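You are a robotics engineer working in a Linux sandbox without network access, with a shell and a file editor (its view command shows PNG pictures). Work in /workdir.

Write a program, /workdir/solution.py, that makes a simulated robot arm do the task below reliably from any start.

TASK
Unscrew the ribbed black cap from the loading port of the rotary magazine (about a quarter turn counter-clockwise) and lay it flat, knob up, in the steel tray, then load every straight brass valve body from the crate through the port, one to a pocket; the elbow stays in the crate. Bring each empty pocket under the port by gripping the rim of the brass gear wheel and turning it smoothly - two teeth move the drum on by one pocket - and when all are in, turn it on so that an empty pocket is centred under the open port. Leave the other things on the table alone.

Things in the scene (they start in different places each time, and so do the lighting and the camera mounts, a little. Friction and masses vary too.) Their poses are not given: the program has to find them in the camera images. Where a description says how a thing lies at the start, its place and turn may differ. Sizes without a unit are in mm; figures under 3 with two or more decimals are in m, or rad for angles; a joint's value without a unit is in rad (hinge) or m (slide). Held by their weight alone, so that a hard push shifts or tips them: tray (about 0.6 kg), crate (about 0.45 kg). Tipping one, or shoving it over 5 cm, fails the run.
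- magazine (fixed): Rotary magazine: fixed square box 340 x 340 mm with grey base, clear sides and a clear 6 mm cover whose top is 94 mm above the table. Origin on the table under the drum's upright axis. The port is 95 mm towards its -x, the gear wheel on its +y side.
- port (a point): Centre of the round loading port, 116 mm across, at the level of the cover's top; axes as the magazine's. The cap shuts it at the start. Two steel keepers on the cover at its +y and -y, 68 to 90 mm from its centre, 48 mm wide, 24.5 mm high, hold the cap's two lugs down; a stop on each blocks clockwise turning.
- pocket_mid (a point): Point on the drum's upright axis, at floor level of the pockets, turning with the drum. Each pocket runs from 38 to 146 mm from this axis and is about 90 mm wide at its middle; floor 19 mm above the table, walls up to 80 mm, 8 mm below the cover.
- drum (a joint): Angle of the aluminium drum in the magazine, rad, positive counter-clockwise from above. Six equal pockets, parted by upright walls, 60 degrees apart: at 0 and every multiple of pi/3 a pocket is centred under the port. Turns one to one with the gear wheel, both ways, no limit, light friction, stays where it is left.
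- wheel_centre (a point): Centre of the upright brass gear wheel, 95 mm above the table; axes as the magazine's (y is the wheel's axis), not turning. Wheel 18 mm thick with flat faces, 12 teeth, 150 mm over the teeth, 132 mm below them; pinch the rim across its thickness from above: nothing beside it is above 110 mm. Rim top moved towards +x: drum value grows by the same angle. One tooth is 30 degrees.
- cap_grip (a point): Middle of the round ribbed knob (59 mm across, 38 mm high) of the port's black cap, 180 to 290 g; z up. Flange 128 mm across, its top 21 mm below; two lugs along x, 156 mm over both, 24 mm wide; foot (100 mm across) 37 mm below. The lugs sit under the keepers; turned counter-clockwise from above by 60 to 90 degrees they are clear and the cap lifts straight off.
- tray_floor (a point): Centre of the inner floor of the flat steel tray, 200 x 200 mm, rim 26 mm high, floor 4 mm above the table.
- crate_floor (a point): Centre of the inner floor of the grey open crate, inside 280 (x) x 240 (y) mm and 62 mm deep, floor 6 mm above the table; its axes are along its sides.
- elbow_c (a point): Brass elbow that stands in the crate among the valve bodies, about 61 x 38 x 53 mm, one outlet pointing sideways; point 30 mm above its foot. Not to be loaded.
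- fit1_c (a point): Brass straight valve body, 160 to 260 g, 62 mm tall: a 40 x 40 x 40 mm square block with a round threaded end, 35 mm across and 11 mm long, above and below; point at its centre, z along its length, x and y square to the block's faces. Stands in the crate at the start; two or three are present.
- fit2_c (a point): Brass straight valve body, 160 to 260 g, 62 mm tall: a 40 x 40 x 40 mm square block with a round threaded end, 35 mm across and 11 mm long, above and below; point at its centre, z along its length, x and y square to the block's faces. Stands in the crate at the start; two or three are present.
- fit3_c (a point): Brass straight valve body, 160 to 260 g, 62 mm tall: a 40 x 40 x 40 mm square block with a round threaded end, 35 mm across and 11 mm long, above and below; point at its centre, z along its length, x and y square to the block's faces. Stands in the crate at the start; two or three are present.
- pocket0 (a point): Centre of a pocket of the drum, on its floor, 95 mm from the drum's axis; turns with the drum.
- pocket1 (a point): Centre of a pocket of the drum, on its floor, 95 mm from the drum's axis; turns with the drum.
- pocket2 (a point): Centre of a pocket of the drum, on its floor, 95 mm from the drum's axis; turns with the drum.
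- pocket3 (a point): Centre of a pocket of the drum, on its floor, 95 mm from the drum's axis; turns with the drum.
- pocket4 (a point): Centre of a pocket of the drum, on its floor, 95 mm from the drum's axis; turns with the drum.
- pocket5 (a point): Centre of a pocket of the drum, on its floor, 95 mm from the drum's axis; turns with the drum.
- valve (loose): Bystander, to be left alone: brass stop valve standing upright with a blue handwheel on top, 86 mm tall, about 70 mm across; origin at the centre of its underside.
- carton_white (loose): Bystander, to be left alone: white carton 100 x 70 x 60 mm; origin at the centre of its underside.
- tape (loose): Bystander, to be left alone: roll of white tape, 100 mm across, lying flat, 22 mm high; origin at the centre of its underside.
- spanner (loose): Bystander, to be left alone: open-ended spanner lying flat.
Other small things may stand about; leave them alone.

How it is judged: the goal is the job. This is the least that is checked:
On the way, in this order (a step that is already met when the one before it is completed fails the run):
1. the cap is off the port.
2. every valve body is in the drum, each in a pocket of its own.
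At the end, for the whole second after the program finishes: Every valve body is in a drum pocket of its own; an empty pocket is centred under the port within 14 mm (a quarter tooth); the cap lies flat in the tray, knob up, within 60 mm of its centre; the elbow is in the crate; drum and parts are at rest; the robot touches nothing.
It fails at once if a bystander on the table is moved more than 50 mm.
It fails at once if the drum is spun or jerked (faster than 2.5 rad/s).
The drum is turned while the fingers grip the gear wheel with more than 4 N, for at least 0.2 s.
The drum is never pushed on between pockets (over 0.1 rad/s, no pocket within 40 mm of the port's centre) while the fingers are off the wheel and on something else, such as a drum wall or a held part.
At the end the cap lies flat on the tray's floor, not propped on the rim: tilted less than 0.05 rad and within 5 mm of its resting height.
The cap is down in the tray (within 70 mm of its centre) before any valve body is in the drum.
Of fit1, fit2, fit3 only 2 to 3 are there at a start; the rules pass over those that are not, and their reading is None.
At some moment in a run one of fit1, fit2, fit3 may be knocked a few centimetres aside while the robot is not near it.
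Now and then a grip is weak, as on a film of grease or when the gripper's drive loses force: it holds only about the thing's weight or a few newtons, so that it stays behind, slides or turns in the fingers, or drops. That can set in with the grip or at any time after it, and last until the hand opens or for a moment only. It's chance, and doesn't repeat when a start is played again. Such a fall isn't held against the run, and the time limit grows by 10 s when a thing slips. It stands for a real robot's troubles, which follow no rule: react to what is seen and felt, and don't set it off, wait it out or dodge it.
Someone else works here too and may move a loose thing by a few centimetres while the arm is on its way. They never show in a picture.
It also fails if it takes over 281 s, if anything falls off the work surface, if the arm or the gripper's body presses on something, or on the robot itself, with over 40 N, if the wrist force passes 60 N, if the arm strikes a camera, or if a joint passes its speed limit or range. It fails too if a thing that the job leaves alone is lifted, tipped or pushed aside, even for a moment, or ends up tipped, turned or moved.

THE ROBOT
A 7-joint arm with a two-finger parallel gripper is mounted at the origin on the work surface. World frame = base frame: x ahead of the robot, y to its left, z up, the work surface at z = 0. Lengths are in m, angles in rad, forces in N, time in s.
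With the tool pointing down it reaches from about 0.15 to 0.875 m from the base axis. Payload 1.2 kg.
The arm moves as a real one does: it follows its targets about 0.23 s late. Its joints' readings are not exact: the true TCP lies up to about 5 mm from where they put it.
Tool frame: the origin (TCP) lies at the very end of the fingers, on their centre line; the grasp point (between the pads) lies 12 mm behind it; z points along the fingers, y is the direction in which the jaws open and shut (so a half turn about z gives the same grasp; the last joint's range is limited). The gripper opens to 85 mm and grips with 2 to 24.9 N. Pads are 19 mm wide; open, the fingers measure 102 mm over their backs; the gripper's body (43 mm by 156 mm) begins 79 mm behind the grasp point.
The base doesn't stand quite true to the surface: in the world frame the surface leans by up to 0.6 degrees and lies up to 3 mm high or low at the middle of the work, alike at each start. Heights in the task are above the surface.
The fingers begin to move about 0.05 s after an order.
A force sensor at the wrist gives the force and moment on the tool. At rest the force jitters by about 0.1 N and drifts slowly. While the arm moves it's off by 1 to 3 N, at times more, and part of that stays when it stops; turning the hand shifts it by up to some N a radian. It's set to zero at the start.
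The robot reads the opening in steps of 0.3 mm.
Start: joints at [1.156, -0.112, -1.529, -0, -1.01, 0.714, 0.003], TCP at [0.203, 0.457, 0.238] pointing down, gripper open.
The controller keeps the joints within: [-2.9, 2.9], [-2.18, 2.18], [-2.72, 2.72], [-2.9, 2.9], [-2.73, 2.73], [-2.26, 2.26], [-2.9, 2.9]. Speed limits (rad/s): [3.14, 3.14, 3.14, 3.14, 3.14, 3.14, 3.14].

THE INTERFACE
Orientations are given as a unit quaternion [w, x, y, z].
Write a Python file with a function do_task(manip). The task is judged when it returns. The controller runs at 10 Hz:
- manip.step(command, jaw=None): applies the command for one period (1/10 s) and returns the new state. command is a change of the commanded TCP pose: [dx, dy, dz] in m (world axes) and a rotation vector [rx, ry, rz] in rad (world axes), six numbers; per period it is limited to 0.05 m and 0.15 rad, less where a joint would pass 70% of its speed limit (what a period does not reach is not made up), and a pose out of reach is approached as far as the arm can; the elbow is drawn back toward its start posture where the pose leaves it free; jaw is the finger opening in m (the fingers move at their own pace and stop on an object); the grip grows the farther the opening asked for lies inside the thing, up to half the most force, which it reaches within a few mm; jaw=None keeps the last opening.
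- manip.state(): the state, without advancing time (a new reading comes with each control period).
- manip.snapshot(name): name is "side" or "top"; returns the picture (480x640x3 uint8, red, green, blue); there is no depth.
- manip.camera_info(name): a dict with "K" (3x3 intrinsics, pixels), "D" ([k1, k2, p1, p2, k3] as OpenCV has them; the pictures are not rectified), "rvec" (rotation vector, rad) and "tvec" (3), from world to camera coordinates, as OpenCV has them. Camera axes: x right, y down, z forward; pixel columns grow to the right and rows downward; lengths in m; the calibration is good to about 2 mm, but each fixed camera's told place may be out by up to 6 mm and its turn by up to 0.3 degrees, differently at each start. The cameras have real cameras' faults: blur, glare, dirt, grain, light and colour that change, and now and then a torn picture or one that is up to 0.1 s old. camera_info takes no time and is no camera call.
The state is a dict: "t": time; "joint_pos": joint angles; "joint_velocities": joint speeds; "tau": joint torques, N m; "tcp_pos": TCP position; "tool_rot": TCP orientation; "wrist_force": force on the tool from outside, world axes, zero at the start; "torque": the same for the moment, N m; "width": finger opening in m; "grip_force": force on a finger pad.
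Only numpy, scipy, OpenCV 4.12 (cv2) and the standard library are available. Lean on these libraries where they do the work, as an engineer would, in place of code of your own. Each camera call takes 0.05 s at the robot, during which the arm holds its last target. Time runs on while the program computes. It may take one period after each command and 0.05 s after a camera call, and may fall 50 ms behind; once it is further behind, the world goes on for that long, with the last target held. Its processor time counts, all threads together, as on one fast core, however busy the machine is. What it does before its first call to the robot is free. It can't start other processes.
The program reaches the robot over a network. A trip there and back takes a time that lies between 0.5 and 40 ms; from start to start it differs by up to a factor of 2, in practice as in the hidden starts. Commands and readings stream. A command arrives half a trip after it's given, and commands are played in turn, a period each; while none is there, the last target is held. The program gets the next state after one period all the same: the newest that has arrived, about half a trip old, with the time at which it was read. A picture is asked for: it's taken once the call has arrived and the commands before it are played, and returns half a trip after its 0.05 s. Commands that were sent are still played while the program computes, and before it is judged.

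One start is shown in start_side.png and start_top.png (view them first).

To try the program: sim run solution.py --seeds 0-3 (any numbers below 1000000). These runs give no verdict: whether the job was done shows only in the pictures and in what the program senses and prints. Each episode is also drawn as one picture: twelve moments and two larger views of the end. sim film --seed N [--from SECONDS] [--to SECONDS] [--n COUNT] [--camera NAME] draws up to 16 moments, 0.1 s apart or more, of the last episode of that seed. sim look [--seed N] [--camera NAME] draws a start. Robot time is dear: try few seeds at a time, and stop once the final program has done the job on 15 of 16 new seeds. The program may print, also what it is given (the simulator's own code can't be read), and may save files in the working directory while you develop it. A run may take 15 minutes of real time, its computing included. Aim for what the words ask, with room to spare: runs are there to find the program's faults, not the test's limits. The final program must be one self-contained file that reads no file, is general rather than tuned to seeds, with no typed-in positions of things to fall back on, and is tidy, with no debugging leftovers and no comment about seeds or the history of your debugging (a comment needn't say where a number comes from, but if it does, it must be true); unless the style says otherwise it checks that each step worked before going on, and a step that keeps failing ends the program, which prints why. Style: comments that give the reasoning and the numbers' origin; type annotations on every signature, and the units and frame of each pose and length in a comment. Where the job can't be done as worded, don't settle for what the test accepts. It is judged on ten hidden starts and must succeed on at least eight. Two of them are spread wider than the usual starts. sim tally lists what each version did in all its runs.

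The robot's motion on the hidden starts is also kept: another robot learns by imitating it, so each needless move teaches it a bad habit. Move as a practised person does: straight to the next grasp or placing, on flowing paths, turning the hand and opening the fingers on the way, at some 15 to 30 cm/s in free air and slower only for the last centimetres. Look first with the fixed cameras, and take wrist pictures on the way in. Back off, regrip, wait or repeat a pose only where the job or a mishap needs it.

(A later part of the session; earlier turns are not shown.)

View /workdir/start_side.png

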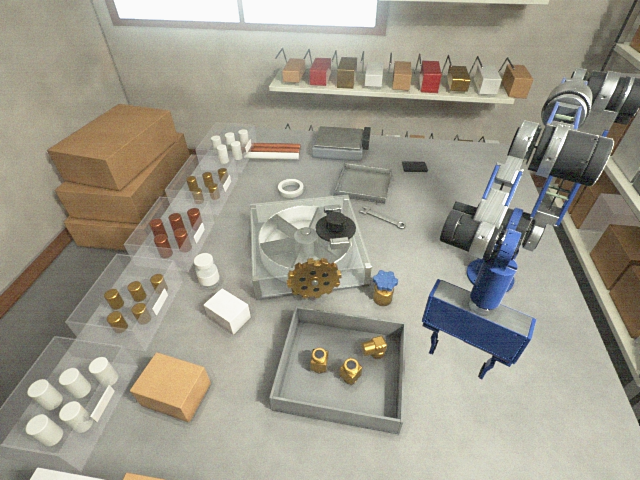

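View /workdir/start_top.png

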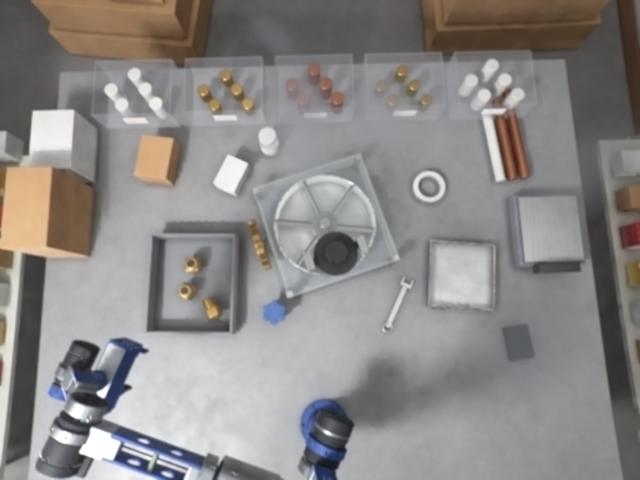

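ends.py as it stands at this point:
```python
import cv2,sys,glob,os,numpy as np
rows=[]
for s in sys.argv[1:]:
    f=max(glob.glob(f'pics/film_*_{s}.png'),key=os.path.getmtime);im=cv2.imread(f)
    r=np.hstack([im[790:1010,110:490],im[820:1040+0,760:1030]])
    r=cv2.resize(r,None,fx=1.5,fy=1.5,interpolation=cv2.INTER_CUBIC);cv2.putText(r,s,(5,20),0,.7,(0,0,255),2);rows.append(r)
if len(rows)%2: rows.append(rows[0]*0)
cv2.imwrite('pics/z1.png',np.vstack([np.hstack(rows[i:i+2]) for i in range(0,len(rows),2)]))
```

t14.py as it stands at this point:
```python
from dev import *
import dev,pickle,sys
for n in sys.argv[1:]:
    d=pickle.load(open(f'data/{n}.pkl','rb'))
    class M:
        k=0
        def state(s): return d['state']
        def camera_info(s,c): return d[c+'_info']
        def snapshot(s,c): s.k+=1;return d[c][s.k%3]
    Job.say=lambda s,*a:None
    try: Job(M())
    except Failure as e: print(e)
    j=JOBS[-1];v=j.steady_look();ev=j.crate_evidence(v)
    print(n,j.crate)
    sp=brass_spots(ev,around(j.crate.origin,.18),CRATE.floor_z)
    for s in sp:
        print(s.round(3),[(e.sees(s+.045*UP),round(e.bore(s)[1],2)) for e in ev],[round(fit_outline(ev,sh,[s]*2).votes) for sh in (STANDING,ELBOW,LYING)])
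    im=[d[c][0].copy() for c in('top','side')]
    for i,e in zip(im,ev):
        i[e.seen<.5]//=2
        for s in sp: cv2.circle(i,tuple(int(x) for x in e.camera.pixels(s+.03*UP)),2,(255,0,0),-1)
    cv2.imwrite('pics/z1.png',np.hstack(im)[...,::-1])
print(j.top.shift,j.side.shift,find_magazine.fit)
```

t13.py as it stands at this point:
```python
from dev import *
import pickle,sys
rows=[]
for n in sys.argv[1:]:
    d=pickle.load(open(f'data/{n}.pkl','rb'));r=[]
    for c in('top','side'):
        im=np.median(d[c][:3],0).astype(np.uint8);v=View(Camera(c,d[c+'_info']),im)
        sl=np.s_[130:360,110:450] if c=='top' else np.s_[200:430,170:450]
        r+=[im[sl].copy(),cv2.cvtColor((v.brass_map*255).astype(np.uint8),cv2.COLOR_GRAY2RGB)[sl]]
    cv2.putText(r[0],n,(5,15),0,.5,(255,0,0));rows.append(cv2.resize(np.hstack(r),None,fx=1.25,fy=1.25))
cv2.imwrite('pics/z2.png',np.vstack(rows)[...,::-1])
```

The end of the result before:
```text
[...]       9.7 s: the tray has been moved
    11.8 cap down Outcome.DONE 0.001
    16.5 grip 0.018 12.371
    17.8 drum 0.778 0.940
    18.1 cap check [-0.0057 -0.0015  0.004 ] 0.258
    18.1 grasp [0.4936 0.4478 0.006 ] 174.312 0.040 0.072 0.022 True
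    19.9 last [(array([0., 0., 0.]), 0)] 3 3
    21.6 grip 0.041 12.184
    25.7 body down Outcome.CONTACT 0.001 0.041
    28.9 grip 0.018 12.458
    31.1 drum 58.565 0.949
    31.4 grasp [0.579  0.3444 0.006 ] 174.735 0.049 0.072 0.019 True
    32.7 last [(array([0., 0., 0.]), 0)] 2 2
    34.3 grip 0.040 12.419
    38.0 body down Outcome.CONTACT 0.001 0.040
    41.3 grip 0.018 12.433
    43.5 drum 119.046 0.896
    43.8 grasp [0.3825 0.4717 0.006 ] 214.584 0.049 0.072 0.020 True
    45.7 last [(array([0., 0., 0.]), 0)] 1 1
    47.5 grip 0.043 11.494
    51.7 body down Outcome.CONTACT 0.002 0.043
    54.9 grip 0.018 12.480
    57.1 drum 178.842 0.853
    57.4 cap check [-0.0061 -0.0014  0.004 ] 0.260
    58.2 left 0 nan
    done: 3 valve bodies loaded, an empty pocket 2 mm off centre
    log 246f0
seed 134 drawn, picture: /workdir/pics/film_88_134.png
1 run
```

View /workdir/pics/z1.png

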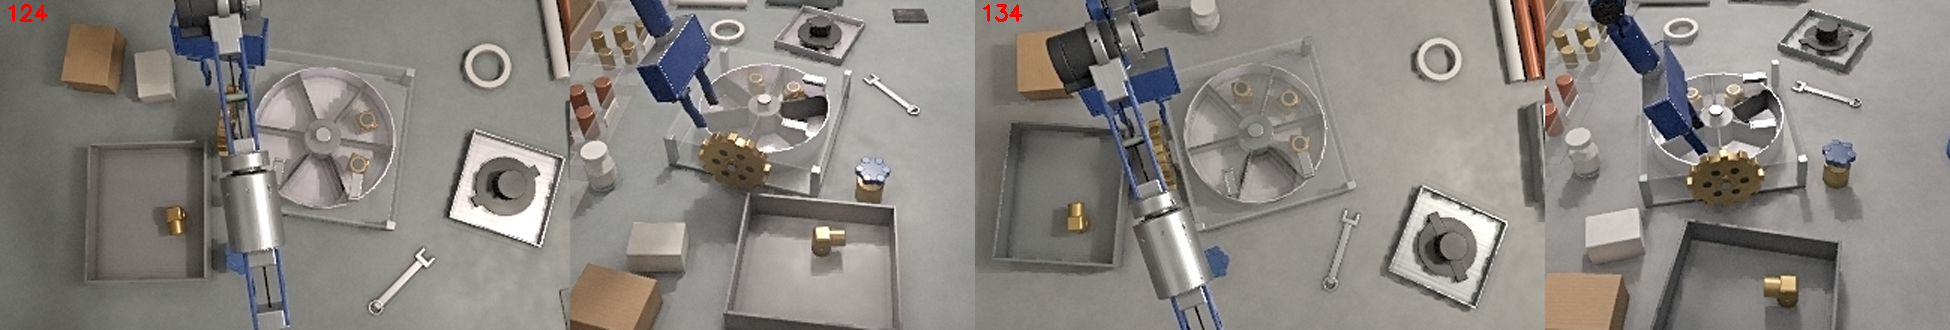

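```bash
cd /workdir && sed -n '/^# ---.* choosing a grasp/,/    # ---- the cap/p' solution.py
```

```bash
cd /workdir && sed -n '/    # ---- the cap/,$p' solution.py
```

```text
# --------------------------------------------------------------------------- choosing a grasp

@dataclass
class Grasp:
    """A grasp from above; lengths in m."""
    part: Part
    hand: Frame  # the TCP's place (world) and the hand's yaw
    size: float  # of the part between the pads
    opening: float  # on the way in
    merit: float


def clearance(points: Array, obstacles: Sequence[Array]) -> Array:
    """Least horizontal gap (m) from points (..., n, 3) to the convex solids that reach up to them."""
    gap = np.full(points.shape[:-2], np.inf)
    for solid in obstacles:
        if solid[:, 2].max() > points[..., 2].min() - 0.006:  # less the arm's error in height
            sides = ConvexHull(solid[:, :2]).equations
            gap = np.minimum(gap, (points[..., :2] @ sides[:, :2].T + sides[:, 2]).max(-1).min(-1))
    return gap


def best_grasp(part: Part, obstacles: Sequence[Array], easy_yaw: float, failed: Sequence[Frame]) -> Grasp:
    """The grasp with room for fingers and hand, square to the block and near easy_yaw (rad).

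    failed holds the hand's frames (world) in grasps that got no hold, which are not repeated.
    """
    # Standing, the pads take the block just above the centre of mass, so that it hangs straight.
    centre = part.frame.origin + (0.022 if part.shape is STANDING else 0.010) * UP
    # Beside a wall the hand may keep 6 mm off centre: the block is 21 mm wider than the pads.
    openings, asides = np.array(list(product((0.054, 0.063, 0.072, OPEN), (0.0, -0.006, 0.006)))).T
    fingers = np.array([[[aside + x, side * (opening / 2 + y), 0.0] for x, y, side
                         in product((-0.0095, 0.0, 0.0095), (0.0, 0.010), (-1, 1))]
                        for opening, aside in zip(openings, asides)])  # m, in the hand's frame at centre
    body = rectangle((0.024, 0.085), FINGER_LEN)[0].reshape(-1, 3) + asides[:, None, None] * [1, 0, 0]
    turns = wrap(part.frame.yaw + np.arange(0.0, np.pi, np.pi / 12) - easy_yaw, np.pi)
    frames = [Frame(centre, easy_yaw + turn) for turn in turns]
    sizes = np.array([[np.ptp(frame.to_local(np.vstack(part.solids()))[:, 1])] for frame in frames])
    gaps = np.minimum(*(clearance(np.array([frame.to_world(points) for frame in frames]), obstacles)
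                        for points in (fingers, body)))
    gaps = np.minimum(gaps, (openings - np.maximum(sizes, 0.048)) / 2)  # its yaw may be 15 degrees out
    # Gaps count up to 12 mm, and most within the arm's error. Being square to the block
    # counts only as far as the pictures show how the block stands.
    trust = np.clip(part.votes / 250, 0.0, 1.0)
    askew = trust * np.where(sizes > BLOCK + 0.001, 0.005 + (sizes - BLOCK) / 4, 0.0)
    repeats = np.array([[sum(abs(wrap(old.yaw - frame.yaw, np.pi)) < 0.2 for old in failed
                             if flat_distance(old.origin, centre) < 0.025)] for frame in frames])
    merits = (np.minimum(gaps, 0.012) + 2 * np.minimum(gaps, 0.007) - askew - 0.02 * repeats
              - 0.005 * np.abs(turns)[:, None] - np.abs(asides) / 2 - openings / 50)
    i, j = np.unravel_index(merits.argmax(), merits.shape)
    hand = Frame(frames[i].to_world([asides[j], 0.0, 0.0]), float(frames[i].yaw))
    return Grasp(part, hand, float(sizes[i, 0]), float(openings[j]), float(merits[i, j]))


# --------------------------------------------------------------------------- the job

CLUTTER_Z = 0.100  # m: above the crate, the cover and every bystander (86 mm at most)
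HEADROOM = 0.015  # m kept over obstacles: the arm's 5 mm, the table's 3 mm and the lag's corner cutting
HOUSING = cuboid([-MAG_HALF, -MAG_HALF, 0.0], [MAG_HALF, MAG_HALF, COVER_Z])  # m, magazine frame
CAP_GRIP = 0.026  # m from the cap's foot to the TCP: pads on the knob's middle, tips 10 mm off the flange
UNSCREW = np.radians(80.0)  # within the 60 to 90 degrees that free the lugs, with some to spare for slip
LUGS_FREE = np.radians(55.0)  # 60 degrees, less the reading's error
WHEEL_GRIP = 0.046  # m from the wheel's axis to the TCP: the pads cover the rim, below the teeth
WHEEL_OPENING = 0.055  # m: 18 mm to spare on either side of the rim
DRUM_TOLERANCE = np.radians(3.0)  # 5 mm at the pocket, of the 14 mm allowed
# m, world: where the arm finds things less where the cameras see them; the mean of trial runs.
ARM_OFFSET = np.array([-0.003, -0.0035, 0.0])
LOOKOUT = np.array([0.24, 0.0, 0.22])  # m, world, before turning about the base: the hand is out of the way
ATTEMPTS = 5  # per step


class Job:
    """What is known of the scene, and the steps that change it."""

    def __init__(self, manip: Any) -> None:
        self.manip = manip
        self.arm = Arm(manip)
        self.top, self.side = (Camera(name, manip.camera_info(name)) for name in ("top", "side"))
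        views = self.steady_look()
        self.magazine, self.drum = find_magazine(*views)  # the drum angle (rad) is kept unwrapped
        # The drum is read off the wheel's face, unless glare or a slant hides its holes.
        face_shows = wheel_face_score(views[1], self.magazine, np.zeros(3), self.drum) > 0.35
        self.gauge = self.side if face_shows else self.top
        if not face_shows:
            self.drum = read_drum(views[0], self.magazine, 0.0) or self.drum
        self.pocket = 0  # the drum angle wanted, in pitches
        self.loaded: list[int] = []  # the value of `pocket` for each loaded body
        self.offset = ARM_OFFSET.copy()  # refined by touch at the cap and the wheel
        self.crate = self.locate_crate(views)
        self.tray = self.locate_tray(views)
        self.first_views, self.first_arm = views, self.arm.solids()
        self.tray_views, self.tray_seen = views, self.tray  # a clear look at the tray, and its place then
        self.elbow, self.bodies = self.sort_parts(views)
        self.bystanders: list[Array] = []  # solids (m, world); only a body outside the crate is near one
        self.failed: list[Frame] = []  # the hand (world) in grasps of a body that got no hold
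        self.total = len(self.bodies)

    def report(self, event: str) -> None:
        """Tell the operator of something out of the ordinary."""
        print(f"{self.arm.state['t']:5.1f} s: {event}")

    # ---- looking

    def snapshot(self, camera: Camera) -> Array:
        """One picture (rows, columns, RGB)."""
        return self.manip.snapshot(camera.name)

    def look(self, camera: Camera) -> View:
        return View(camera, self.snapshot(camera))

    def steady_look(self) -> list[View]:
        """The top and side views, each the median of three pictures, which mends a torn one."""
        views = []
        for camera in (self.top, self.side):
            a, b, c = (self.snapshot(camera) for _ in range(3))
            views.append(View(camera, np.maximum(np.minimum(a, b), np.minimum(np.maximum(a, b), c))))
        return views

    def look_from_aside(self) -> list[View]:
        """After a mishap: draw the hand back towards the base, out of both views, and look."""
        here = self.arm.target.pos
        direction = np.clip(bearing(here), -0.7, 0.7)
        if np.hypot(*here[:2]) < LOOKOUT[0] + 0.005:  # that look has failed: the arm may be what hides it
            direction = -np.copysign(0.7, direction)
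        goal = Pose(rot_z(direction) @ LOOKOUT, pointing_down(self.arm.yaw + direction - bearing(here)))
        self.arm.follow(self.fly(goal, OPEN, hang=0.045).arrive)  # high enough to pass what has fallen
        return self.steady_look()

    def wheel_solid(self) -> Array:
        """The wheel with its hub, as a convex solid (m, world)."""
        return self.magazine.to_world(WHEEL + cylinder(WHEEL_R + 0.004, -0.014, 0.014)[:, [0, 2, 1]])

    def locate_crate(self, views: Sequence[View]) -> Frame:
        """The crate is the box round the brass parts."""
        evidence = [Evidence(view, [self.wheel_solid()]) for view in views]
        tried: list[Array] = []
        crate, best = None, 0.65  # trial pictures gave 0.75 and more
        for spot in brass_spots(evidence, WORK_AREA, CRATE.floor_z):
            if all(flat_distance(spot, other) > 0.2 for other in tried) and identify(evidence, spot, [ELBOW]):
                tried.append(spot)
                box, fit = find_box(views, CRATE, around(spot, 0.13), np.arange(-np.pi / 2, np.pi / 2, 0.09),
                                    lambda _: True)
                if fit > best and box.covers(spot, CRATE.half):
                    crate, best = box, fit
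        if crate is None:
            raise Failure("no crate with brass parts is to be seen")
        return crate

    def locate_tray(self, views: Sequence[View]) -> Frame:
        """The tray is the square rim that fits best within reach, clear of crate and magazine."""
        def free(place: Array) -> bool:
            return (np.hypot(*place[:2]) < 0.86 and not self.crate.covers(place, CRATE.half + 0.08)
                    and not self.magazine.covers(place, MAG_HALF + 0.08))

        tray, fit = find_box(views, TRAY, WORK_AREA, np.arange(-np.pi / 4, np.pi / 4, 0.09), free)
        if fit < 0.4:
            raise Failure("the tray is not to be seen")
        return tray

    def crate_evidence(self, views: Sequence[View]) -> list[Evidence]:
        """The views as far as they look into the crate, past the wheel and the arm."""
        hiding = [self.wheel_solid(), *self.arm.solids()]
        mouth = self.crate.to_world(cuboid([*-CRATE.half, CRATE.rim_z], [*CRATE.half, CRATE.rim_z]))
        return [Evidence(view, hiding, mouth) for view in views]

    def parts_in_crate(self, evidence: Sequence[Evidence], others: Sequence[Shape]) -> list[Part]:
        """The standing bodies, and the parts of the shapes `others`, on the crate's floor."""
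        return find_parts(evidence, around(self.crate.origin, 0.18), CRATE.floor_z,
                          lambda spot: self.crate.covers(spot, CRATE.half), others)

    def refit(self, part: Part, shape: Shape, views: Sequence[View]) -> Part:
        """There is only one elbow: another part that was taken for one is fitted as `shape`."""
        if part.shape is not ELBOW:
            return part
        return fit_outline(self.crate_evidence(views), shape, [part.middle] * len(views))

    def sort_parts(self, views: Sequence[View]) -> tuple[Part, list[Part]]:
        """The elbow and the bodies at the start, when all the bodies stand."""
        parts = self.parts_in_crate(self.crate_evidence(views), [STANDING, ELBOW])
        if not 3 <= len(parts) <= 4:
            raise Failure(f"the crate shows {len(parts)} brass parts, not an elbow and two or three bodies")
        elbow = min(parts, key=lambda part: (part.shape is not ELBOW, part.bore))
        return elbow, [self.refit(part, STANDING, views) for part in parts if part is not elbow]

    def bodies_in_crate(self, views: Sequence[View]) -> list[Part]:
        """The bodies, standing or fallen, that the views (the side view last) show in the crate."""
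        evidence = self.crate_evidence(views)
        if self.elbow.still_there(views[-1]) or self.elbow.looks_the_same(views[-1]):
            for e in evidence:  # so that a body that has rolled against it is not merged with it
                e.brass_used(self.elbow.solids())
            return [part for part in self.parts_in_crate(evidence, [LYING])
                    if flat_distance(part.middle, self.elbow.middle) > 0.025]

        def unlikeness(part: Part) -> float:
            return flat_distance(part.middle, self.elbow.middle) + 0.04 * (part.shape is not ELBOW)

        # A fallen body may look much like it, but the elbow is never moved by more than a few cm.
        parts = self.parts_in_crate(evidence, [LYING, ELBOW])
        odd = [part for part in parts if part.shape is not STANDING and unlikeness(part) < 0.11]
        self.elbow = min(odd, key=unlikeness, default=self.elbow)
        return [self.refit(part, LYING, views) for part in parts if part is not self.elbow]

    def glance_at_crate(self) -> list[Part]:
        """The bodies that one side picture shows for sure in the crate."""
        side = self.look(self.side)
        # One view alone is trusted only with a bore; where nothing has changed, the earlier look stands.
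        fresh = [part for part in self.bodies_in_crate([side]) if part.shape is STANDING]
        kept = []
        for body in self.bodies:
            alike = [part for part in fresh if flat_distance(part.frame.origin, body.frame.origin) < 0.006
                     and abs(wrap(part.frame.yaw - body.frame.yaw, STANDING.period)) < 0.3]
            if (alike and body.shape is STANDING) or body.looks_the_same(side):
                kept.append(body)
        return kept + [part for part in fresh
                       if all(flat_distance(part.frame.origin, body.frame.origin) > 0.03 for body in kept)]

    def search_table(self) -> None:
        """After a mishap: find the bodies wherever they lie, be it in the pocket under the port."""
        self.report("looking for the valve bodies")
        views = self.look_from_aside()
        self.crate = refine_box(views, self.crate, CRATE)[0]
        reading = read_drum(views[self.gauge is self.side], self.magazine, self.drum)
        self.drum = self.drum if reading is None else reading
        self.bodies = self.bodies_in_crate(views)
        if len(self.bodies) + len(self.loaded) >= self.total:
            return
        port = self.magazine.to_world(PORT)
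        area = around((port + self.crate.origin) / 2, 0.35)
        self.bystanders = (find_stop_valve(views[0], area, self.arm.solids())
                           or find_stop_valve(self.first_views[0], area, self.first_arm))
        hiding = [self.wheel_solid(), *self.arm.solids(), *self.bystanders]
        hiding += [solid for part in (*self.bodies, self.elbow) for solid in part.solids()]
        hiding += [self.pocket_centre(k) + cylinder(0.035, 0.0, BODY_LEN) for k in self.loaded]
        supports: list[tuple[float, Callable[[Array], bool]]] = [
            (POCKET_Z, lambda spot: flat_distance(spot, port) < PORT_R),
            (COVER_Z, lambda spot: self.magazine.covers(spot, MAG_HALF + 0.01)),
            (0.0, lambda spot: not (self.magazine.covers(spot, MAG_HALF)
                                    or self.crate.covers(spot, CRATE.half)))]
        crate = self.crate.to_world(cuboid([*-CRATE.half, 0.0], [*CRATE.half, CRATE.rim_z]))
        # If it does not show in both views, it may be behind the magazine or the crate in one.
        for boxes in ([], [self.magazine.to_world(HOUSING), crate]):
            strays = []
            for z, allowed in supports:
                evidence = [Evidence(views[0], hiding), Evidence(views[1], hiding + boxes)]
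                for e, first in zip(evidence, self.first_views):
                    e.only_new(first)  # what lay there from the start is a bystander
                strays += find_parts(evidence, area, z, allowed, [LYING])
            if strays:
                stray = max(strays, key=lambda part: part.votes)
                if stray.frame.origin[2] == POCKET_Z:
                    self.loaded.append(self.pocket)
                else:
                    self.bodies.append(stray)
                return

    def pocket_centre(self, pocket: int, outward: float = 0.0) -> Array:
        """The middle (m, world) of a pocket's floor, or a point `outward` (m) from there."""
        radial = rot_z(self.drum - pocket * PITCH) @ (PORT - [outward, 0.0, 0.0])
        return self.magazine.to_world(radial + POCKET_Z * UP)

    # ---- moving

    def skyline(self, points: Array, radius: float) -> Array:
        """The height (m) to be cleared by a thing of that radius (m) at each of points (..., 3)."""
        local = self.magazine.to_local(points)
        by_port = np.linalg.norm((local - PORT)[..., :2], axis=-1) < 0.095 + radius
        by_wheel = np.all(np.abs(local - WHEEL)[..., :2] < [WHEEL_R + radius, 0.02 + radius], axis=-1)
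        return HEADROOM + np.where(by_wheel, WHEEL[2] + WHEEL_R, np.where(by_port, KEEPER_Z, CLUTTER_Z))

    def route(self, goal: Pose, hang: float = 0.0, radius: float = 0.05,
              creep: tuple[float, float] = (0.0, 0.0), end_speed: float = 0.0, over: float = 0.0) -> Route:
        """Out along the tool's axis, over everything in the lowest arch that clears, and in again.

        hang is how far a load reaches below the TCP, and radius how far the fingers or the load
        reach sideways; `over` is a least height for the TCP at the start of the way in (all m).
        """
        start = self.arm.target
        way, turn = goal.pos - start.pos, turn_between(start, goal)
        if np.linalg.norm(way) < 0.002:
            shares = eased(1.0, TURN_RATE / max(np.linalg.norm(turn), 0.1))
            return Route([], [Pose(goal.pos, Rotation.from_rotvec(turn * s) * start.rot) for s in shares], [])
        if np.linalg.norm(np.cross(way, goal.rot.apply(UP))) < 0.008:  # on the way in already
            points = np.linspace(start.pos, goal.pos, 80)
            return schedule(points[:1], points[:20], points[20:], start.rot, turn, creep, end_speed)
        ends = []
        for pose, least in ((start, 0.0), (goal, over)):
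            back = -pose.rot.apply(UP)
            rise = max(self.skyline(pose.pos, radius) + hang, least) - pose.pos[2]
            ends += [pose.pos + back * max(rise, 0.0) / back[2], back]
        # A load is carried low, so that it has not far to fall.
        roundness = min(0.015 if hang else 0.04, flat_distance(ends[0], ends[2]) / 4)
        for lift in np.arange(roundness + 0.001, 0.2, 0.01):
            fly = arch(*ends, lift)
            if np.all(fly[:, 2] - hang > self.skyline(fly, radius) - 0.003):
                break
        leave, arrive = line(start.pos, ends[0]), line(ends[2], goal.pos)
        return schedule(leave, fly, arrive, start.rot, turn, creep, end_speed)

    def fly(self, goal: Pose, opening: float, hang: float = 0.0, creep: float = 0.0,
            over: float = 0.0) -> Route:
        """Take the empty hand up to the way in to goal, setting its opening once it is clear.

        creep is the length taken slowly at the end; hang and over are as for `route` (all m).
        """
        for tries in range(3):  # a finger that catches on the way out gives way, and goes on slowly
            route = self.route(goal, hang, creep=(0.05 * bool(tries), creep), over=over)
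            if (self.arm.follow(route.leave) is Outcome.DONE
                    and self.arm.follow(route.fly, opening) is Outcome.DONE):
                return route
            self.report("the empty hand touched something")
        raise Failure("the empty hand keeps running into something on its way")

    def close_in(self, route: Route, least: float, most: float, opening: float) -> bool:
        """Go in and grip a thing from `least` to `most` wide; if that fails, go back to `opening` (all m)."""
        if self.arm.follow(route.arrive, opening, limit=8.0) is Outcome.DONE:
            self.arm.settle()
            for _ in range(2):
                width = self.arm.grip(least)
                if not least - 0.004 < width < most + 0.008:
                    break
                if self.arm.state["grip_force"] > FIRM:
                    return True
                self.report("the grip is weak; taking hold afresh")
                self.arm.release(width + 0.006)
        self.report("no hold was got")
        self.arm.release(opening)
        return False

    def pinch(self, route: Route, size: float, opening: float) -> bool:
        """As close_in, for a thing `size` (m) wide that stands free, so that a miss tells where it is."""
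        if self.close_in(route, size, size, opening):
            return True
        # If one fingertip came down on it, it is further that way than it seems.
        x, y, _ = self.arm.target.rot.as_matrix().T
        if abs(self.arm.moment @ x) > 0.15:
            self.offset = self.offset - 0.007 * y * np.sign(self.arm.moment @ x)
        return False

    # ---- the cap
```

```text
    # ---- the cap

    def grip_cap(self, cap: Cap, yaw: float) -> bool:
        """Grip the knob along its axis with the hand at yaw (rad)."""
        goal = Pose(cap.foot + self.offset + cap.axis * CAP_GRIP, cap.tilt * pointing_down(yaw))
        route = self.fly(goal, OPEN, creep=0.03, over=goal.pos[2] + KNOB_TOP - CAP_GRIP + HEADROOM)
        return self.pinch(route, KNOB_D, OPEN)

    def twist(self, angle: float) -> None:
        """Turn the gripped knob counter-clockwise by angle (rad)."""
        # A millimetre up takes the cap's weight, so that it neither rubs nor is held off centre.
        start = Pose(at_height(self.arm.target.pos, self.arm.pose.pos[2] + 0.001), self.arm.target.rot)
        self.arm.follow([Pose(start.pos, Rotation.from_rotvec(a * UP) * start.rot)
                         for a in eased(angle, 1.2)], limit=25.0)
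        self.arm.hold(1)

    def glance_at_seat(self, turned: float) -> tuple[Array | None, float | None]:
        """How far (m, world) the cap sits off the port's centre, and how far (rad) it is unscrewed.

        turned (rad) is what is expected. Either answer is None if the picture does not tell.
        """
        side, hiding = self.look(self.side), self.arm.solids()
        seat = self.magazine.to_world(PORT + CAP_SEAT_Z * UP)
        # Fitting the same arcs in the first picture cancels what the flange's thickness adds.
        (shut, plain), (now, fit) = (find_level_cap(view, seat, 0.015, hiding)
                                     for view in (self.first_views[1], side))
        off_centre, shut_yaw = now.foot - shut.foot, self.magazine.yaw + np.pi / 2
        lugs = find_lugs(side, Cap(seat + off_centre, UP), hiding)
        if fit < max(0.6 * plain, 0.1) or np.linalg.norm(off_centre) > 0.009:  # its foot has 8 mm of play
            return None, None
        if lugs is not None:
            return off_centre, float((lugs - shut_yaw) % np.pi)
        # Unless glare has whitened the cap or the hand hides them, the lugs are under the keepers.
        ends = circle(2, shut_yaw + turned)
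        flange, tips = (seat + off_centre + FLANGE_TOP * UP + ends * r for r in (FLANGE_R - 0.01, LUG_R))
        plainly_absent = side.light(flange).max() < -0.4 < side.light(tips - ends * 0.006).min()
        return off_centre, 0.0 if plainly_absent and in_sight(side, hiding, tips).min() > 0.5 else None

    def centre_cap(self, off_centre: Array | None) -> None:
        """Take out the held cap's offset (m, world), if seen: the flange passes the keepers by 4 mm."""
        axis = rot_z(self.magazine.yaw)[:, 1]
        if off_centre is None:
            off_centre = np.zeros(3)
        else:  # the jaws centre the knob across the keepers, so that way this is the hand's true error
            error = self.arm.pose.pos - off_centre - self.magazine.to_world(PORT)
            self.offset = self.offset + axis * ((error - self.offset) @ axis)
        # In trial lifts the hand swung 1.4 times the gap to its target, plus 1.5 mm towards +y.
        aim = self.arm.pose.pos - (off_centre + 0.0015 * axis) / 1.4
        target = self.arm.target
        self.arm.step(Pose(target.pos + axis * ((aim - target.pos) @ axis), target.rot))

    def carry_cap(self, lugs: float) -> Outcome:
        """Lay the held cap in the tray and let go; lugs is their yaw (rad) at the start.

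        DONE if it came down at the floor's height, CONTACT if it was stopped, else LOST.
        """
        least, floor = KNOB_D - 0.008, TRAY.floor_z + CAP_GRIP
        # With the lugs on a diagonal the cap has 33 mm to spare all round instead of 19.
        easy = self.magazine.yaw + np.pi
        rot = pointing_down(easy + wrap(self.arm.yaw + self.tray.yaw + np.pi / 4 - lugs - easy, np.pi / 2))

        def plan(hang: float, creep: float) -> Route:
            goal = Pose(at_height(self.tray.origin + self.offset, floor + 0.005), rot)
            return self.route(goal, hang, LUG_R, (creep, 0.02), FEEL)

        for tries in range(3):
            route = plan(CAP_GRIP + 0.015 * tries, 0.02)  # after a knock, allow for its having sunk
            outcome = self.arm.follow(route.leave + route.fly, limit=9.0, least_width=least)
            if outcome is not Outcome.CONTACT:
                break
            self.report("the cap caught on something")
            if self.arm.push[2] < -5.0:  # the flange has caught under a keeper; the moment tells which
                along, across = rot_z(self.magazine.yaw).T[:2]
                away = across * np.sign(self.arm.moment @ along) * 0.003
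                self.arm.step(Pose(self.arm.target.pos + away, self.arm.target.rot))
        if outcome is Outcome.DONE and self.tray_has_moved():
            route = plan(CAP_GRIP, 0.0)
            outcome = self.arm.follow(route.leave + route.fly, least_width=least)
        if outcome is Outcome.DONE:
            outcome = self.arm.follow(route.arrive, limit=10.0, least_width=least)
        if outcome is Outcome.DONE and self.arm.press_down(0.022, least) is Outcome.LOST:
            outcome = Outcome.LOST
        if outcome is Outcome.DONE and self.arm.pose.pos[2] > floor + 0.008:  # on the rim it is 13 mm up
            outcome = Outcome.CONTACT
        self.arm.release(OPEN)
        return outcome

    def tray_has_moved(self) -> bool:
        """A last look with the cap over the tray; follows the tray if someone has shifted it."""
        views = [self.look(self.top), self.look(self.side)]
        held = self.arm.pose.pos + cylinder(LUG_R + 0.01, -CAP_GRIP, 0.0)
        housing = self.magazine.to_world(HOUSING)
        seen = self.tray_seen.origin + tray_shift(self.tray_views, views, self.tray_seen,
                                                  [housing, held, *self.arm.solids()])
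        if flat_distance(seen, self.tray.origin) < 0.008:
            return False
        self.report("the tray has been moved")
        self.tray = Frame(seen, self.tray.yaw)
        return True

    def search_cap(self) -> tuple[Cap | None, float | None]:
        """After a mishap: the cap (None if it lies well in the tray) and its lugs' yaw (rad) if seen."""
        self.report("looking for the cap")
        views = self.look_from_aside()
        self.tray = refine_box(views, self.tray, TRAY)[0]
        self.tray_views, self.tray_seen = views, self.tray
        cap, fit = find_cap(views, self.magazine)
        if fit < 0.5:
            raise Failure("the cap was dropped and is not to be seen knob up")
        # On the rim it would be tilted by 0.1 rad or more, with its foot 6 mm or more too high.
        if (self.tray.covers(cap.foot, TRAY.half - FLANGE_R - 0.008) and cap.axis[2] > np.cos(0.08)
                and cap.foot[2] < TRAY.floor_z + 0.006):
            return None, None
        return cap, find_lugs(views[0], cap)

    def bring_cap_to_tray(self, cap: Cap | None) -> None:
        """Unscrew the cap if need be and lay it in the tray; without a given cap, look for it first."""
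        seat, shut = self.magazine.to_world(PORT + CAP_SEAT_Z * UP), self.magazine.yaw + np.pi / 2
        turned = UNSCREW if cap is None else 0.0  # rad from shut, so that the lugs' yaw is shut + turned
        misses = 0
        for _ in range(ATTEMPTS + 2):
            if cap is None:
                cap, lugs = self.search_cap()
                if cap is None:
                    return
                turned = turned if lugs is None else (lugs - shut) % np.pi
            seated = (flat_distance(cap.foot, seat) < 0.012 and cap.foot[2] < COVER_Z
                      and cap.axis[2] > np.cos(0.1))
            twist = UNSCREW - turned if seated and turned < LUGS_FREE else 0.0
            # On its seat, the twist ends with the jaws across the keepers, as they go at the wheel.
            yaw = np.pi + (self.magazine.yaw - twist if seated else bearing(cap.foot))
            if not self.grip_cap(cap, yaw):
                cap, misses = None, misses + 1
                if misses == 3:
                    raise Failure("the cap's knob cannot be gripped; it may lie upside down")
                continue
            if twist:
                self.twist(twist)
                turned += twist
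            if seated:
                off_centre, seen = self.glance_at_seat(turned)
                if seen is not None and seen < LUGS_FREE:  # a second picture, in case that one was torn
                    off_centre, seen = self.glance_at_seat(turned)
                turned = turned if seen is None else seen
                if turned < LUGS_FREE:
                    self.report("the knob has turned in the fingers")
                    self.arm.release(OPEN)
                    continue
                self.centre_cap(off_centre)
            outcome = self.carry_cap(shut + turned)
            if outcome is Outcome.DONE:
                return
            self.report("the cap did not get to the tray's floor")
            cap = None
            if seated and flat_distance(self.arm.pose.pos, seat) < 0.04:  # it may just have stayed behind
                self.arm.hold(2)
                off_centre, seen = self.glance_at_seat(turned)
                cap = None if off_centre is None else Cap(seat + off_centre, UP)
                if seen is None and outcome is Outcome.CONTACT:  # the keepers still hold its lugs
                    turned = np.radians(15.0)
        raise Failure("the cap could not be brought into the tray")

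    def check_cap(self) -> None:
        """With the arm at the wheel, make sure that the cap is where it was laid, or fetch it back."""
        for _ in range(2):
            cap, fit = find_level_cap(self.look(self.top), at_height(self.tray.origin, TRAY.floor_z), 0.045)
            if fit > 0.12 and self.tray.covers(cap.foot, TRAY.half - FLANGE_R):  # a bare tray gives 0.06
                return
        self.bring_cap_to_tray(None)

    # ---- the drum

    def wheel_pose(self, angle: float) -> Pose:
        """The hand on the rim, pointing at the wheel's axis from `angle` (rad) past the top."""
        roll = Rotation.from_rotvec(rot_z(self.magazine.yaw)[:, 1] * angle)
        return Pose(self.magazine.to_world(WHEEL) + self.offset + roll.apply(WHEEL_GRIP * UP),
                    roll * pointing_down(self.magazine.yaw + np.pi))

    def roll_wheel(self, start: float, angle: float) -> Outcome:
        """Take the gripped rim from start on by angle (both rad), and read where the drum has got to."""
        poses = [self.wheel_pose(start + a) for a in eased(angle, 0.9)]
        # The holes repeat with the pockets, so a whole pitch of slip would not show at the end.
        # A picture on the way splits the turn into two parts that cannot be mistaken.
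        cut = len(poses) * 3 // 5 if abs(angle) > 0.7 else 0
        outcome = self.arm.follow(poses[:cut], limit=25.0)
        midway = self.snapshot(self.gauge) if cut else None
        if outcome is Outcome.DONE:
            outcome = self.arm.follow(poses[cut:], limit=25.0)
        self.arm.hold(3)
        if midway is not None:
            angle /= 2
            reading = read_drum(View(self.gauge, midway), self.magazine, self.drum + angle / 2)
            self.drum = self.drum + angle if reading is None else reading
        # It has gone between none and all of the way. A reading off the mark needs a second one.
        readings = []
        for camera in (self.gauge, self.gauge, self.top, self.side):
            reading = read_drum(self.look(camera), self.magazine, self.drum + angle / 2)
            if reading is not None:
                if any(abs(reading - other) < DRUM_TOLERANCE for other in [self.pocket * PITCH, *readings]):
                    self.drum = reading
                    return outcome
                readings.append(reading)
        raise Failure("the drum's angle cannot be read")

    def turn_drum(self) -> None:
        """Centre an empty pocket under the port: the nearest at first, then always the next."""
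        self.pocket += self.pocket in self.loaded
        # Leaning the hand's sweep towards the base keeps a distant wheel within reach.
        distance = np.hypot(*self.magazine.to_world(WHEEL)[:2])  # m from the base
        middle = -0.17 - float(np.clip(1.5 * (distance - 0.68), 0.0, 0.13))  # rad past the top
        for _ in range(ATTEMPTS):
            error = self.pocket * PITCH - self.drum
            if abs(error) < DRUM_TOLERANCE:
                return
            angle = middle - error / 2
            route = self.fly(self.wheel_pose(angle), WHEEL_OPENING, creep=0.025)
            if not self.pinch(route, WHEEL_THICK, WHEEL_OPENING):
                continue
            # The pinch pulls the soft arm onto the wheel's true plane, which shows how far
            # cameras and arm disagree there. Following it takes the side load off the wheel.
            axis = rot_z(self.magazine.yaw)[:, 1]
            self.offset = self.offset + axis * ((self.arm.pose.pos - self.arm.target.pos) @ axis)
            for _ in range(2):
                outcome = self.roll_wheel(angle, error)
                angle, error = angle + error, self.pocket * PITCH - self.drum
                if abs(error) < DRUM_TOLERANCE:
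                    break
                self.report(f"the drum is {abs(np.degrees(error)):.0f} degrees off the mark")
                if abs(error) > 0.2 or outcome is Outcome.CONTACT:  # slipped or strained: grip afresh
                    break
            self.arm.release(WHEEL_OPENING)
        if abs(self.pocket * PITCH - self.drum) > DRUM_TOLERANCE:
            raise Failure("the pocket could not be centred under the port")

    # ---- the bodies

    def obstacles(self, part: Part) -> list[Array]:
        """Convex solids (m, world) that the hand must miss in taking part."""
        # The crate's walls count as solid on their far side, so that the fingers never straddle one.
        (x, y), rim = CRATE.half, CRATE.rim_z
        if self.crate.covers(part.frame.origin, CRATE.half):
            walls = [cuboid([x, -0.2, 0], [0.2, 0.2, rim]), cuboid([-0.2, y, 0], [0.2, 0.2, rim])]
        else:
            walls = [cuboid([-x - CRATE.wall, -y - CRATE.wall, 0], [x + CRATE.wall, y + CRATE.wall, rim])]
        keeper = cuboid([-0.024, 0.068, COVER_Z], [0.024, 0.090, KEEPER_Z])
        half_turn = np.array([-1, -1, 1])
        return [self.wheel_solid(), *self.bystanders,
                *(self.crate.to_world(w * flip) for w in walls for flip in (1, half_turn)),
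                *(self.magazine.to_world(s) for s in (HOUSING, PORT + keeper, PORT + keeper * half_turn)),
                *(s for other in (*self.bodies, self.elbow) if other is not part for s in other.solids())]

    def choose_grasp(self) -> Grasp:
        """A stray body first; else the roomiest grasp, and among good ones the nearest."""
        grasps = []
        strays = [part for part in self.bodies if not self.crate.covers(part.frame.origin, CRATE.half)]
        for part in strays or self.bodies:
            # The yaw needed at the port, leaning to the wrist's mid position here to stay in its range.
            easy_yaw = np.pi + 0.7 * self.magazine.yaw + 0.3 * bearing(part.frame.origin)
            grasps.append(best_grasp(part, self.obstacles(part), easy_yaw, self.failed))
        here = self.arm.target.pos
        return max(grasps, key=lambda g: g.merit - 0.03 * flat_distance(g.part.frame.origin, here))

    def pick_body(self) -> Grasp | None:
        """Grip one of the bodies, following it if it is moved meanwhile; None if that fails."""
        for _ in range(3):
            grasp = self.choose_grasp()
            part, rest = grasp.part, grasp.part.frame.origin
            goal = Pose(grasp.hand.origin + self.offset, pointing_down(grasp.hand.yaw))
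            route = self.fly(goal, grasp.opening, creep=0.035, over=rest[2] + BODY_LEN + 0.06)
            if self.crate.covers(rest, CRATE.half):
                # A last look, while the fingers are still above the side camera's line of sight.
                seen = self.glance_at_crate()
                if not any(flat_distance(p.frame.origin, rest) < 0.009 for p in seen):
                    self.report("the valve body is no longer where it was")
                    self.bodies = self.glance_at_crate()  # a second picture, in case that one was torn
                    if not self.bodies:
                        return None
                    continue
            # A block gripped askew may turn square in the closing jaws, or stay as it is.
            if not self.close_in(route, BLOCK, max(grasp.size, BLOCK * np.sqrt(2)), grasp.opening):
                self.failed.append(grasp.hand)
                return None
            if part.shape is LYING and self.arm.width < BLOCK - 0.0012:  # 38 mm wide: it is the elbow
                self.arm.release(grasp.opening)
                self.elbow = part
                return None
            return grasp
        return None

    def place_body(self, grasp: Grasp) -> bool:
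        """Set the held body down in the pocket under the port; False if it is lost on the way."""
        hang = grasp.hand.origin[2] - grasp.part.frame.origin[2]  # m from the TCP down to its foot
        floor = POCKET_Z + hang
        slide = 0.0  # m that the body may have sunk in the fingers
        for _ in range(3):
            # The jaws go across the pocket, as at the wheel, and a little outward, where it is wider.
            yaw, outward = self.magazine.yaw + np.pi, 0.004
            if self.arm.width > BLOCK + 0.008:  # a wide grip needs its length: 38 to 146 mm from the axis
                yaw, outward = yaw + np.copysign(np.pi / 2, wrap(self.arm.yaw - yaw)), -0.004
            place = self.pocket_centre(self.pocket, outward) + self.offset
            goal = Pose(at_height(place, floor + slide + 0.005), pointing_down(yaw))
            route = self.route(goal, hang + slide, 0.045, (0.0, 0.015), FEEL)
            least = min(self.arm.width, BLOCK) - 0.003
            outcome = self.arm.follow(route.leave + route.fly, least_width=least)
            if outcome is Outcome.DONE:
                outcome = self.arm.follow(route.arrive, limit=10.0, least_width=least)
            if outcome is Outcome.DONE:
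                outcome = self.arm.press_down(slide + 0.018, least)
            over_pocket = flat_distance(self.arm.pose.pos, goal.pos) < 0.015
            # That low, its foot is well below the walls' tops, so that it can only be in the pocket.
            if over_pocket and self.arm.pose.pos[2] < floor + 0.04:
                self.arm.release(max(self.arm.width, BLOCK) + 0.009)
                return True
            self.report("the valve body has slipped or knocked against something")
            if outcome is Outcome.LOST:  # stop short, and feel whether the fingers close right through
                self.arm.follow([Pose(self.arm.target.pos + 0.03 * UP, self.arm.target.rot)] * 2)
            if self.arm.width < 2 * END_R - 0.003:
                return False
            slide = 0.025  # it has sunk until the pads hold its round end, or far enough to knock
        raise Failure("the valve body will not go through the port")

    def load_body(self) -> None:
        """Get one more body into the pocket under the port."""
        count, sure = len(self.loaded), True
        for _ in range(ATTEMPTS + 1):
            seen = self.glance_at_crate() if sure else []
            if len(seen) + count >= self.total:
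                self.bodies = seen
            else:
                self.search_table()
                if len(self.loaded) > count:
                    return
                if not self.bodies:
                    continue
            grasp = self.pick_body()
            sure = grasp is not None
            if grasp is not None and self.place_body(grasp):
                self.bodies.remove(grasp.part)
                self.loaded.append(self.pocket)
                return
        raise Failure("a valve body could not be found or brought into the drum")

    # ---- the whole

    def run(self) -> None:
        """Do the whole job, and end with the hand drawn off the wheel."""
        self.bring_cap_to_tray(Cap(self.magazine.to_world(PORT + CAP_SEAT_Z * UP), UP))
        self.turn_drum()
        self.check_cap()
        while len(self.loaded) < self.total:
            self.load_body()
            self.turn_drum()
        self.check_cap()
        above = self.arm.target.pos - 0.08 * self.arm.target.rot.apply(UP)
        self.arm.follow(self.fly(Pose(above, self.arm.target.rot), WHEEL_OPENING).arrive)


def do_task(manip: Any) -> None:
    """Do the job, or print why it had to be given up."""
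    try:
        job = Job(manip)
        job.run()
        miss = abs((job.pocket * PITCH - job.drum) * PORT[0])  # m
        print(f"done: {len(job.loaded)} valve bodies loaded, an empty pocket {miss * 1000:.0f} mm off centre")
    except Failure as failure:
        print(f"stopped: {failure}")
```

```bash
cd /workdir && cat > t22.py <<'E'
from dev import *
import pickle,glob
from multiprocessing import Pool
def one(f):
    d=pickle.load(open(f,'rb'));v=[View(Camera(c,d[c+'_info']),np.median(d[c][:3],0).astype(np.uint8)) for c in('top','side')]
    return abs(np.degrees(find_magazine(*v)[1]))
with Pool(4) as p: print(np.sort(p.map(one,glob.glob('data/*.pkl'))).round(0))
E
python3 t22.py; md5sum solution.py; sim run solution.py --seeds 300-303 2>&1 | cut -c1-200; python3 ends.py 300 301 302 303
```

View /workdir/pics/z1.png

```text
[14. 15. 15. 15. 15. 15. 16. 16. 16. 16. 17. 17. 17. 17. 18. 18. 18. 18.
 18. 19. 19. 19. 19. 20. 20. 20. 20. 20. 21. 21. 21. 22. 22. 22. 23. 23.
 23. 24. 24. 24. 25. 25. 25. 26. 26. 26. 26. 27. 27. 29. 29. 29. 29. 30.
 30. 30.]
cd83cb8763f8998823fcf5b805174def  solution.py
seed 300: ran (59.02 s, 0.33 s of it while the program computed)
  peaks (forces smoothed over 0.04 s; joint_speed as a share of its limit): {'wrist_N': 11.62, 'joint_speed': 0.34}
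  printed:
    done: 3 valve bodies loaded, an empty pocket 0 mm off centre
seed 301: ran (45.83 s, 0.36 s of it while the program computed)
  peaks (forces smoothed over 0.04 s; joint_speed as a share of its limit): {'wrist_N': 19.41, 'joint_speed': 0.38}
  printed:
    done: 2 valve bodies loaded, an empty pocket 3 mm off centre
seed 302: ran (63.03 s, 0.33 s of it while the program computed)
  peaks (forces smoothed over 0.04 s; joint_speed as a share of its limit): {'wrist_N': 10.02, 'joint_speed': 0.34}
  printed:
     20.2 s: the valve body has slipped or knocked against something
     20.5 s: looking for the valve bodies
    done: 3 valve bodies loaded, an empty pocket 0 mm off centre
seed 303: ran (45.7 s, 0.31 s of it while the program computed)
  peaks (forces smoothed over 0.04 s; joint_speed as a share of its limit): {'wrist_N': 7.62, 'joint_speed': 0.39}
  printed:
    done: 2 valve bodies loaded, an empty pocket 0 mm off centre
seed 300 drawn, picture: /workdir/pics/film_92_300.png
seed 301 drawn, picture: /workdir/pics/film_92_301.png
seed 302 drawn, picture: /workdir/pics/film_92_302.png
seed 303 drawn, picture: /workdir/pics/film_92_303.png
4 run
```

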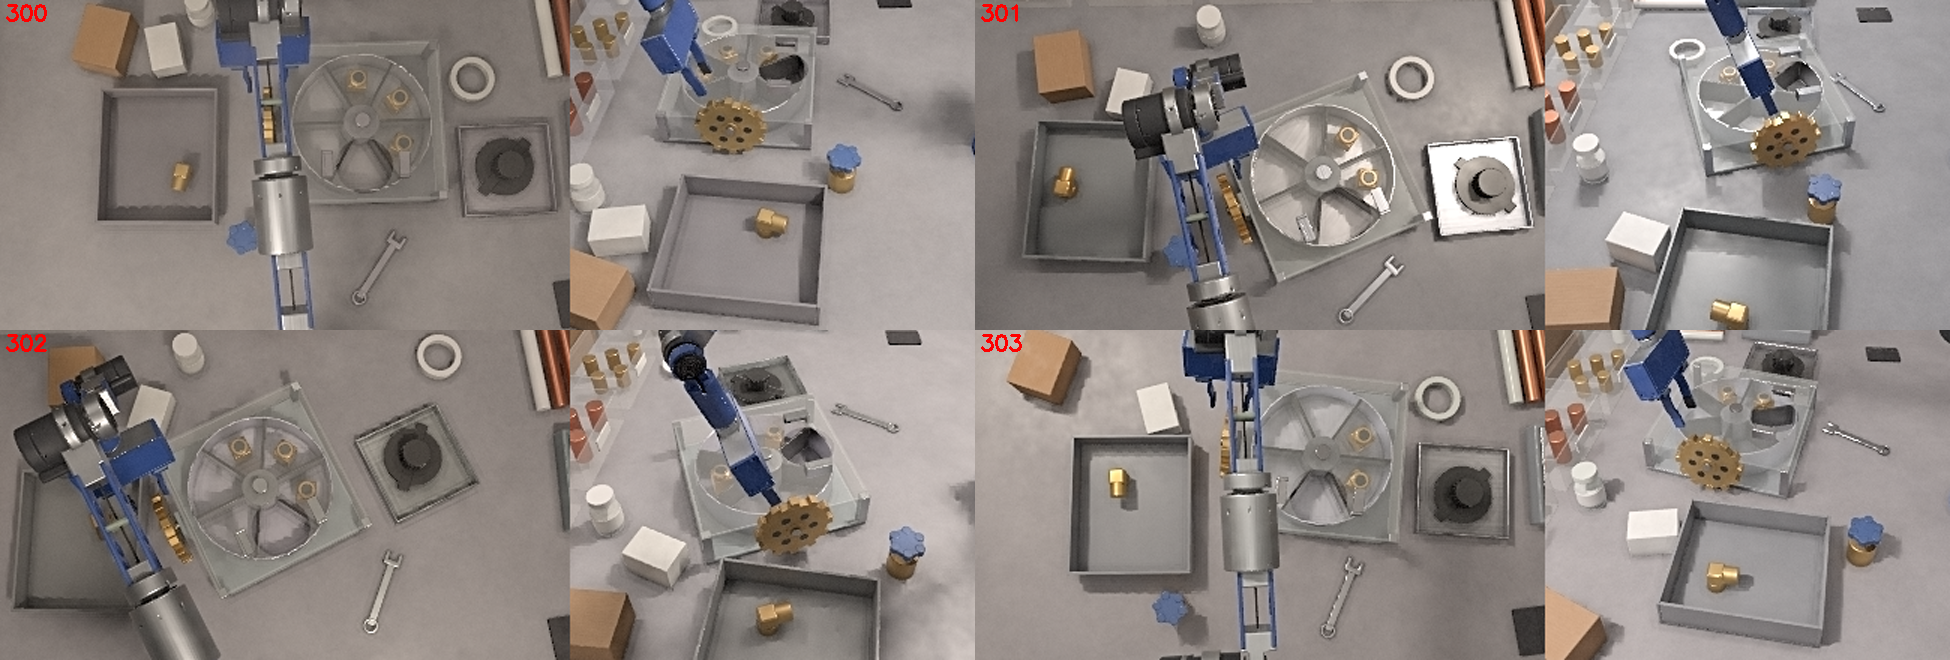

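```bash
cd /workdir && sim run solution.py --seeds 304-307 2>&1 | cut -c1-200; python3 ends.py 304 305 306 307
```

View /workdir/pics/z1.png

```text
seed 304: ran (47.48 s, 0.6 s of it while the program computed)
  peaks (forces smoothed over 0.04 s; joint_speed as a share of its limit): {'wrist_N': 10.29, 'joint_speed': 0.43}
  printed:
    done: 2 valve bodies loaded, an empty pocket 3 mm off centre
seed 305: ran (2.3 s, 0.68 s of it while the program computed)
  peaks (forces smoothed over 0.04 s; joint_speed as a share of its limit): {'wrist_N': 0.08, 'joint_speed': 0.0}
  printed:
    stopped: the crate shows 5 brass parts, not an elbow and two or three bodies
seed 306: ran (47.08 s, 0.6 s of it while the program computed)
  peaks (forces smoothed over 0.04 s; joint_speed as a share of its limit): {'wrist_N': 9.88, 'joint_speed': 0.37}; upsets: ['tray was moved 31 mm at 8.9 s']
  printed:
      9.8 s: the tray has been moved
    done: 2 valve bodies loaded, an empty pocket 1 mm off centre
seed 307: ran (59.7 s, 0.6 s of it while the program computed)
  peaks (forces smoothed over 0.04 s; joint_speed as a share of its limit): {'wrist_N': 10.72, 'joint_speed': 0.41}
  printed:
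      8.1 s: the cap caught on something
    done: 3 valve bodies loaded, an empty pocket 2 mm off centre
seed 304 drawn, picture: /workdir/pics/film_96_304.png
seed 306 drawn, picture: /workdir/pics/film_96_306.png
seed 307 drawn, picture: /workdir/pics/film_96_307.png
4 run
Traceback (most recent call last):
  File "/workdir/ends.py", line 4, in <module>
    f=max(glob.glob(f'pics/film_*_{s}.png'),key=os.path.getmtime);im=cv2.imread(f)
ValueError: max() iterable argument is empty
```

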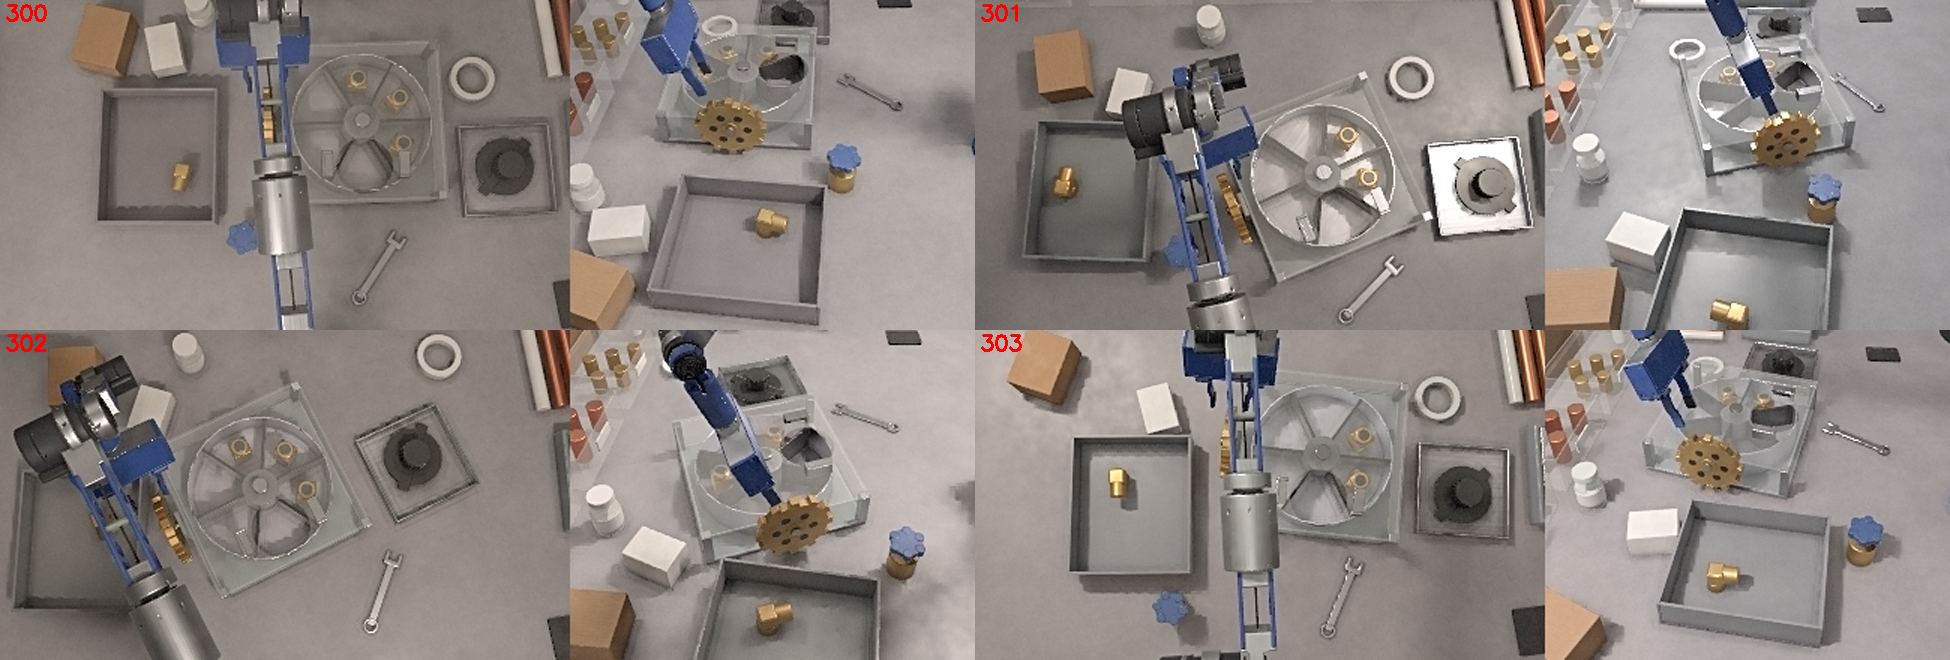

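```bash
cd /workdir && python3 ends.py 304 306 307 && cp pics/z1.png pics/e1.png; sed 's/h_%s/k_%s/' grab.py > grab2.py; sim run grab2.py --seeds 305 | tail -2; mv data/k_*.pkl data/j_305.pkl; python3 t14.py j_305; python3 t13.py j_305
```

```text
  peaks (forces smoothed over 0.04 s; joint_speed as a share of its limit): {'wrist_N': 0.08, 'joint_speed': 0.0}
1 run
the crate shows 5 brass parts, not an elbow and two or three bodies
j_305 Frame(origin=array([0.46171151, 0.28584162, 0.        ]), yaw=np.float64(-0.0557963267948952))
[0.534 0.318 0.006] [(True, 0.32), (True, 0.27)] [405, 448, 443]
[0.374 0.362 0.006] [(True, 2.0), (True, 1.24)] [286, 235, 245]
[0.502 0.246 0.006] [(True, 1.75), (True, 1.1)] [238, 226, 248]
[0.458 0.314 0.006] [(True, 1.93), (True, 0.79)] [230, 191, 197]
[0.514 0.166 0.006] [(False, 0.32), (True, 0.4)] [85, 94, 104]
[0.358 0.174 0.006] [(False, 0.43), (True, 0.17)] [0, 0, -43]
[0.00247266 0.00743456 0.        ] [-0.00247266 -0.00743456  0.        ] 6.147259712219238
```

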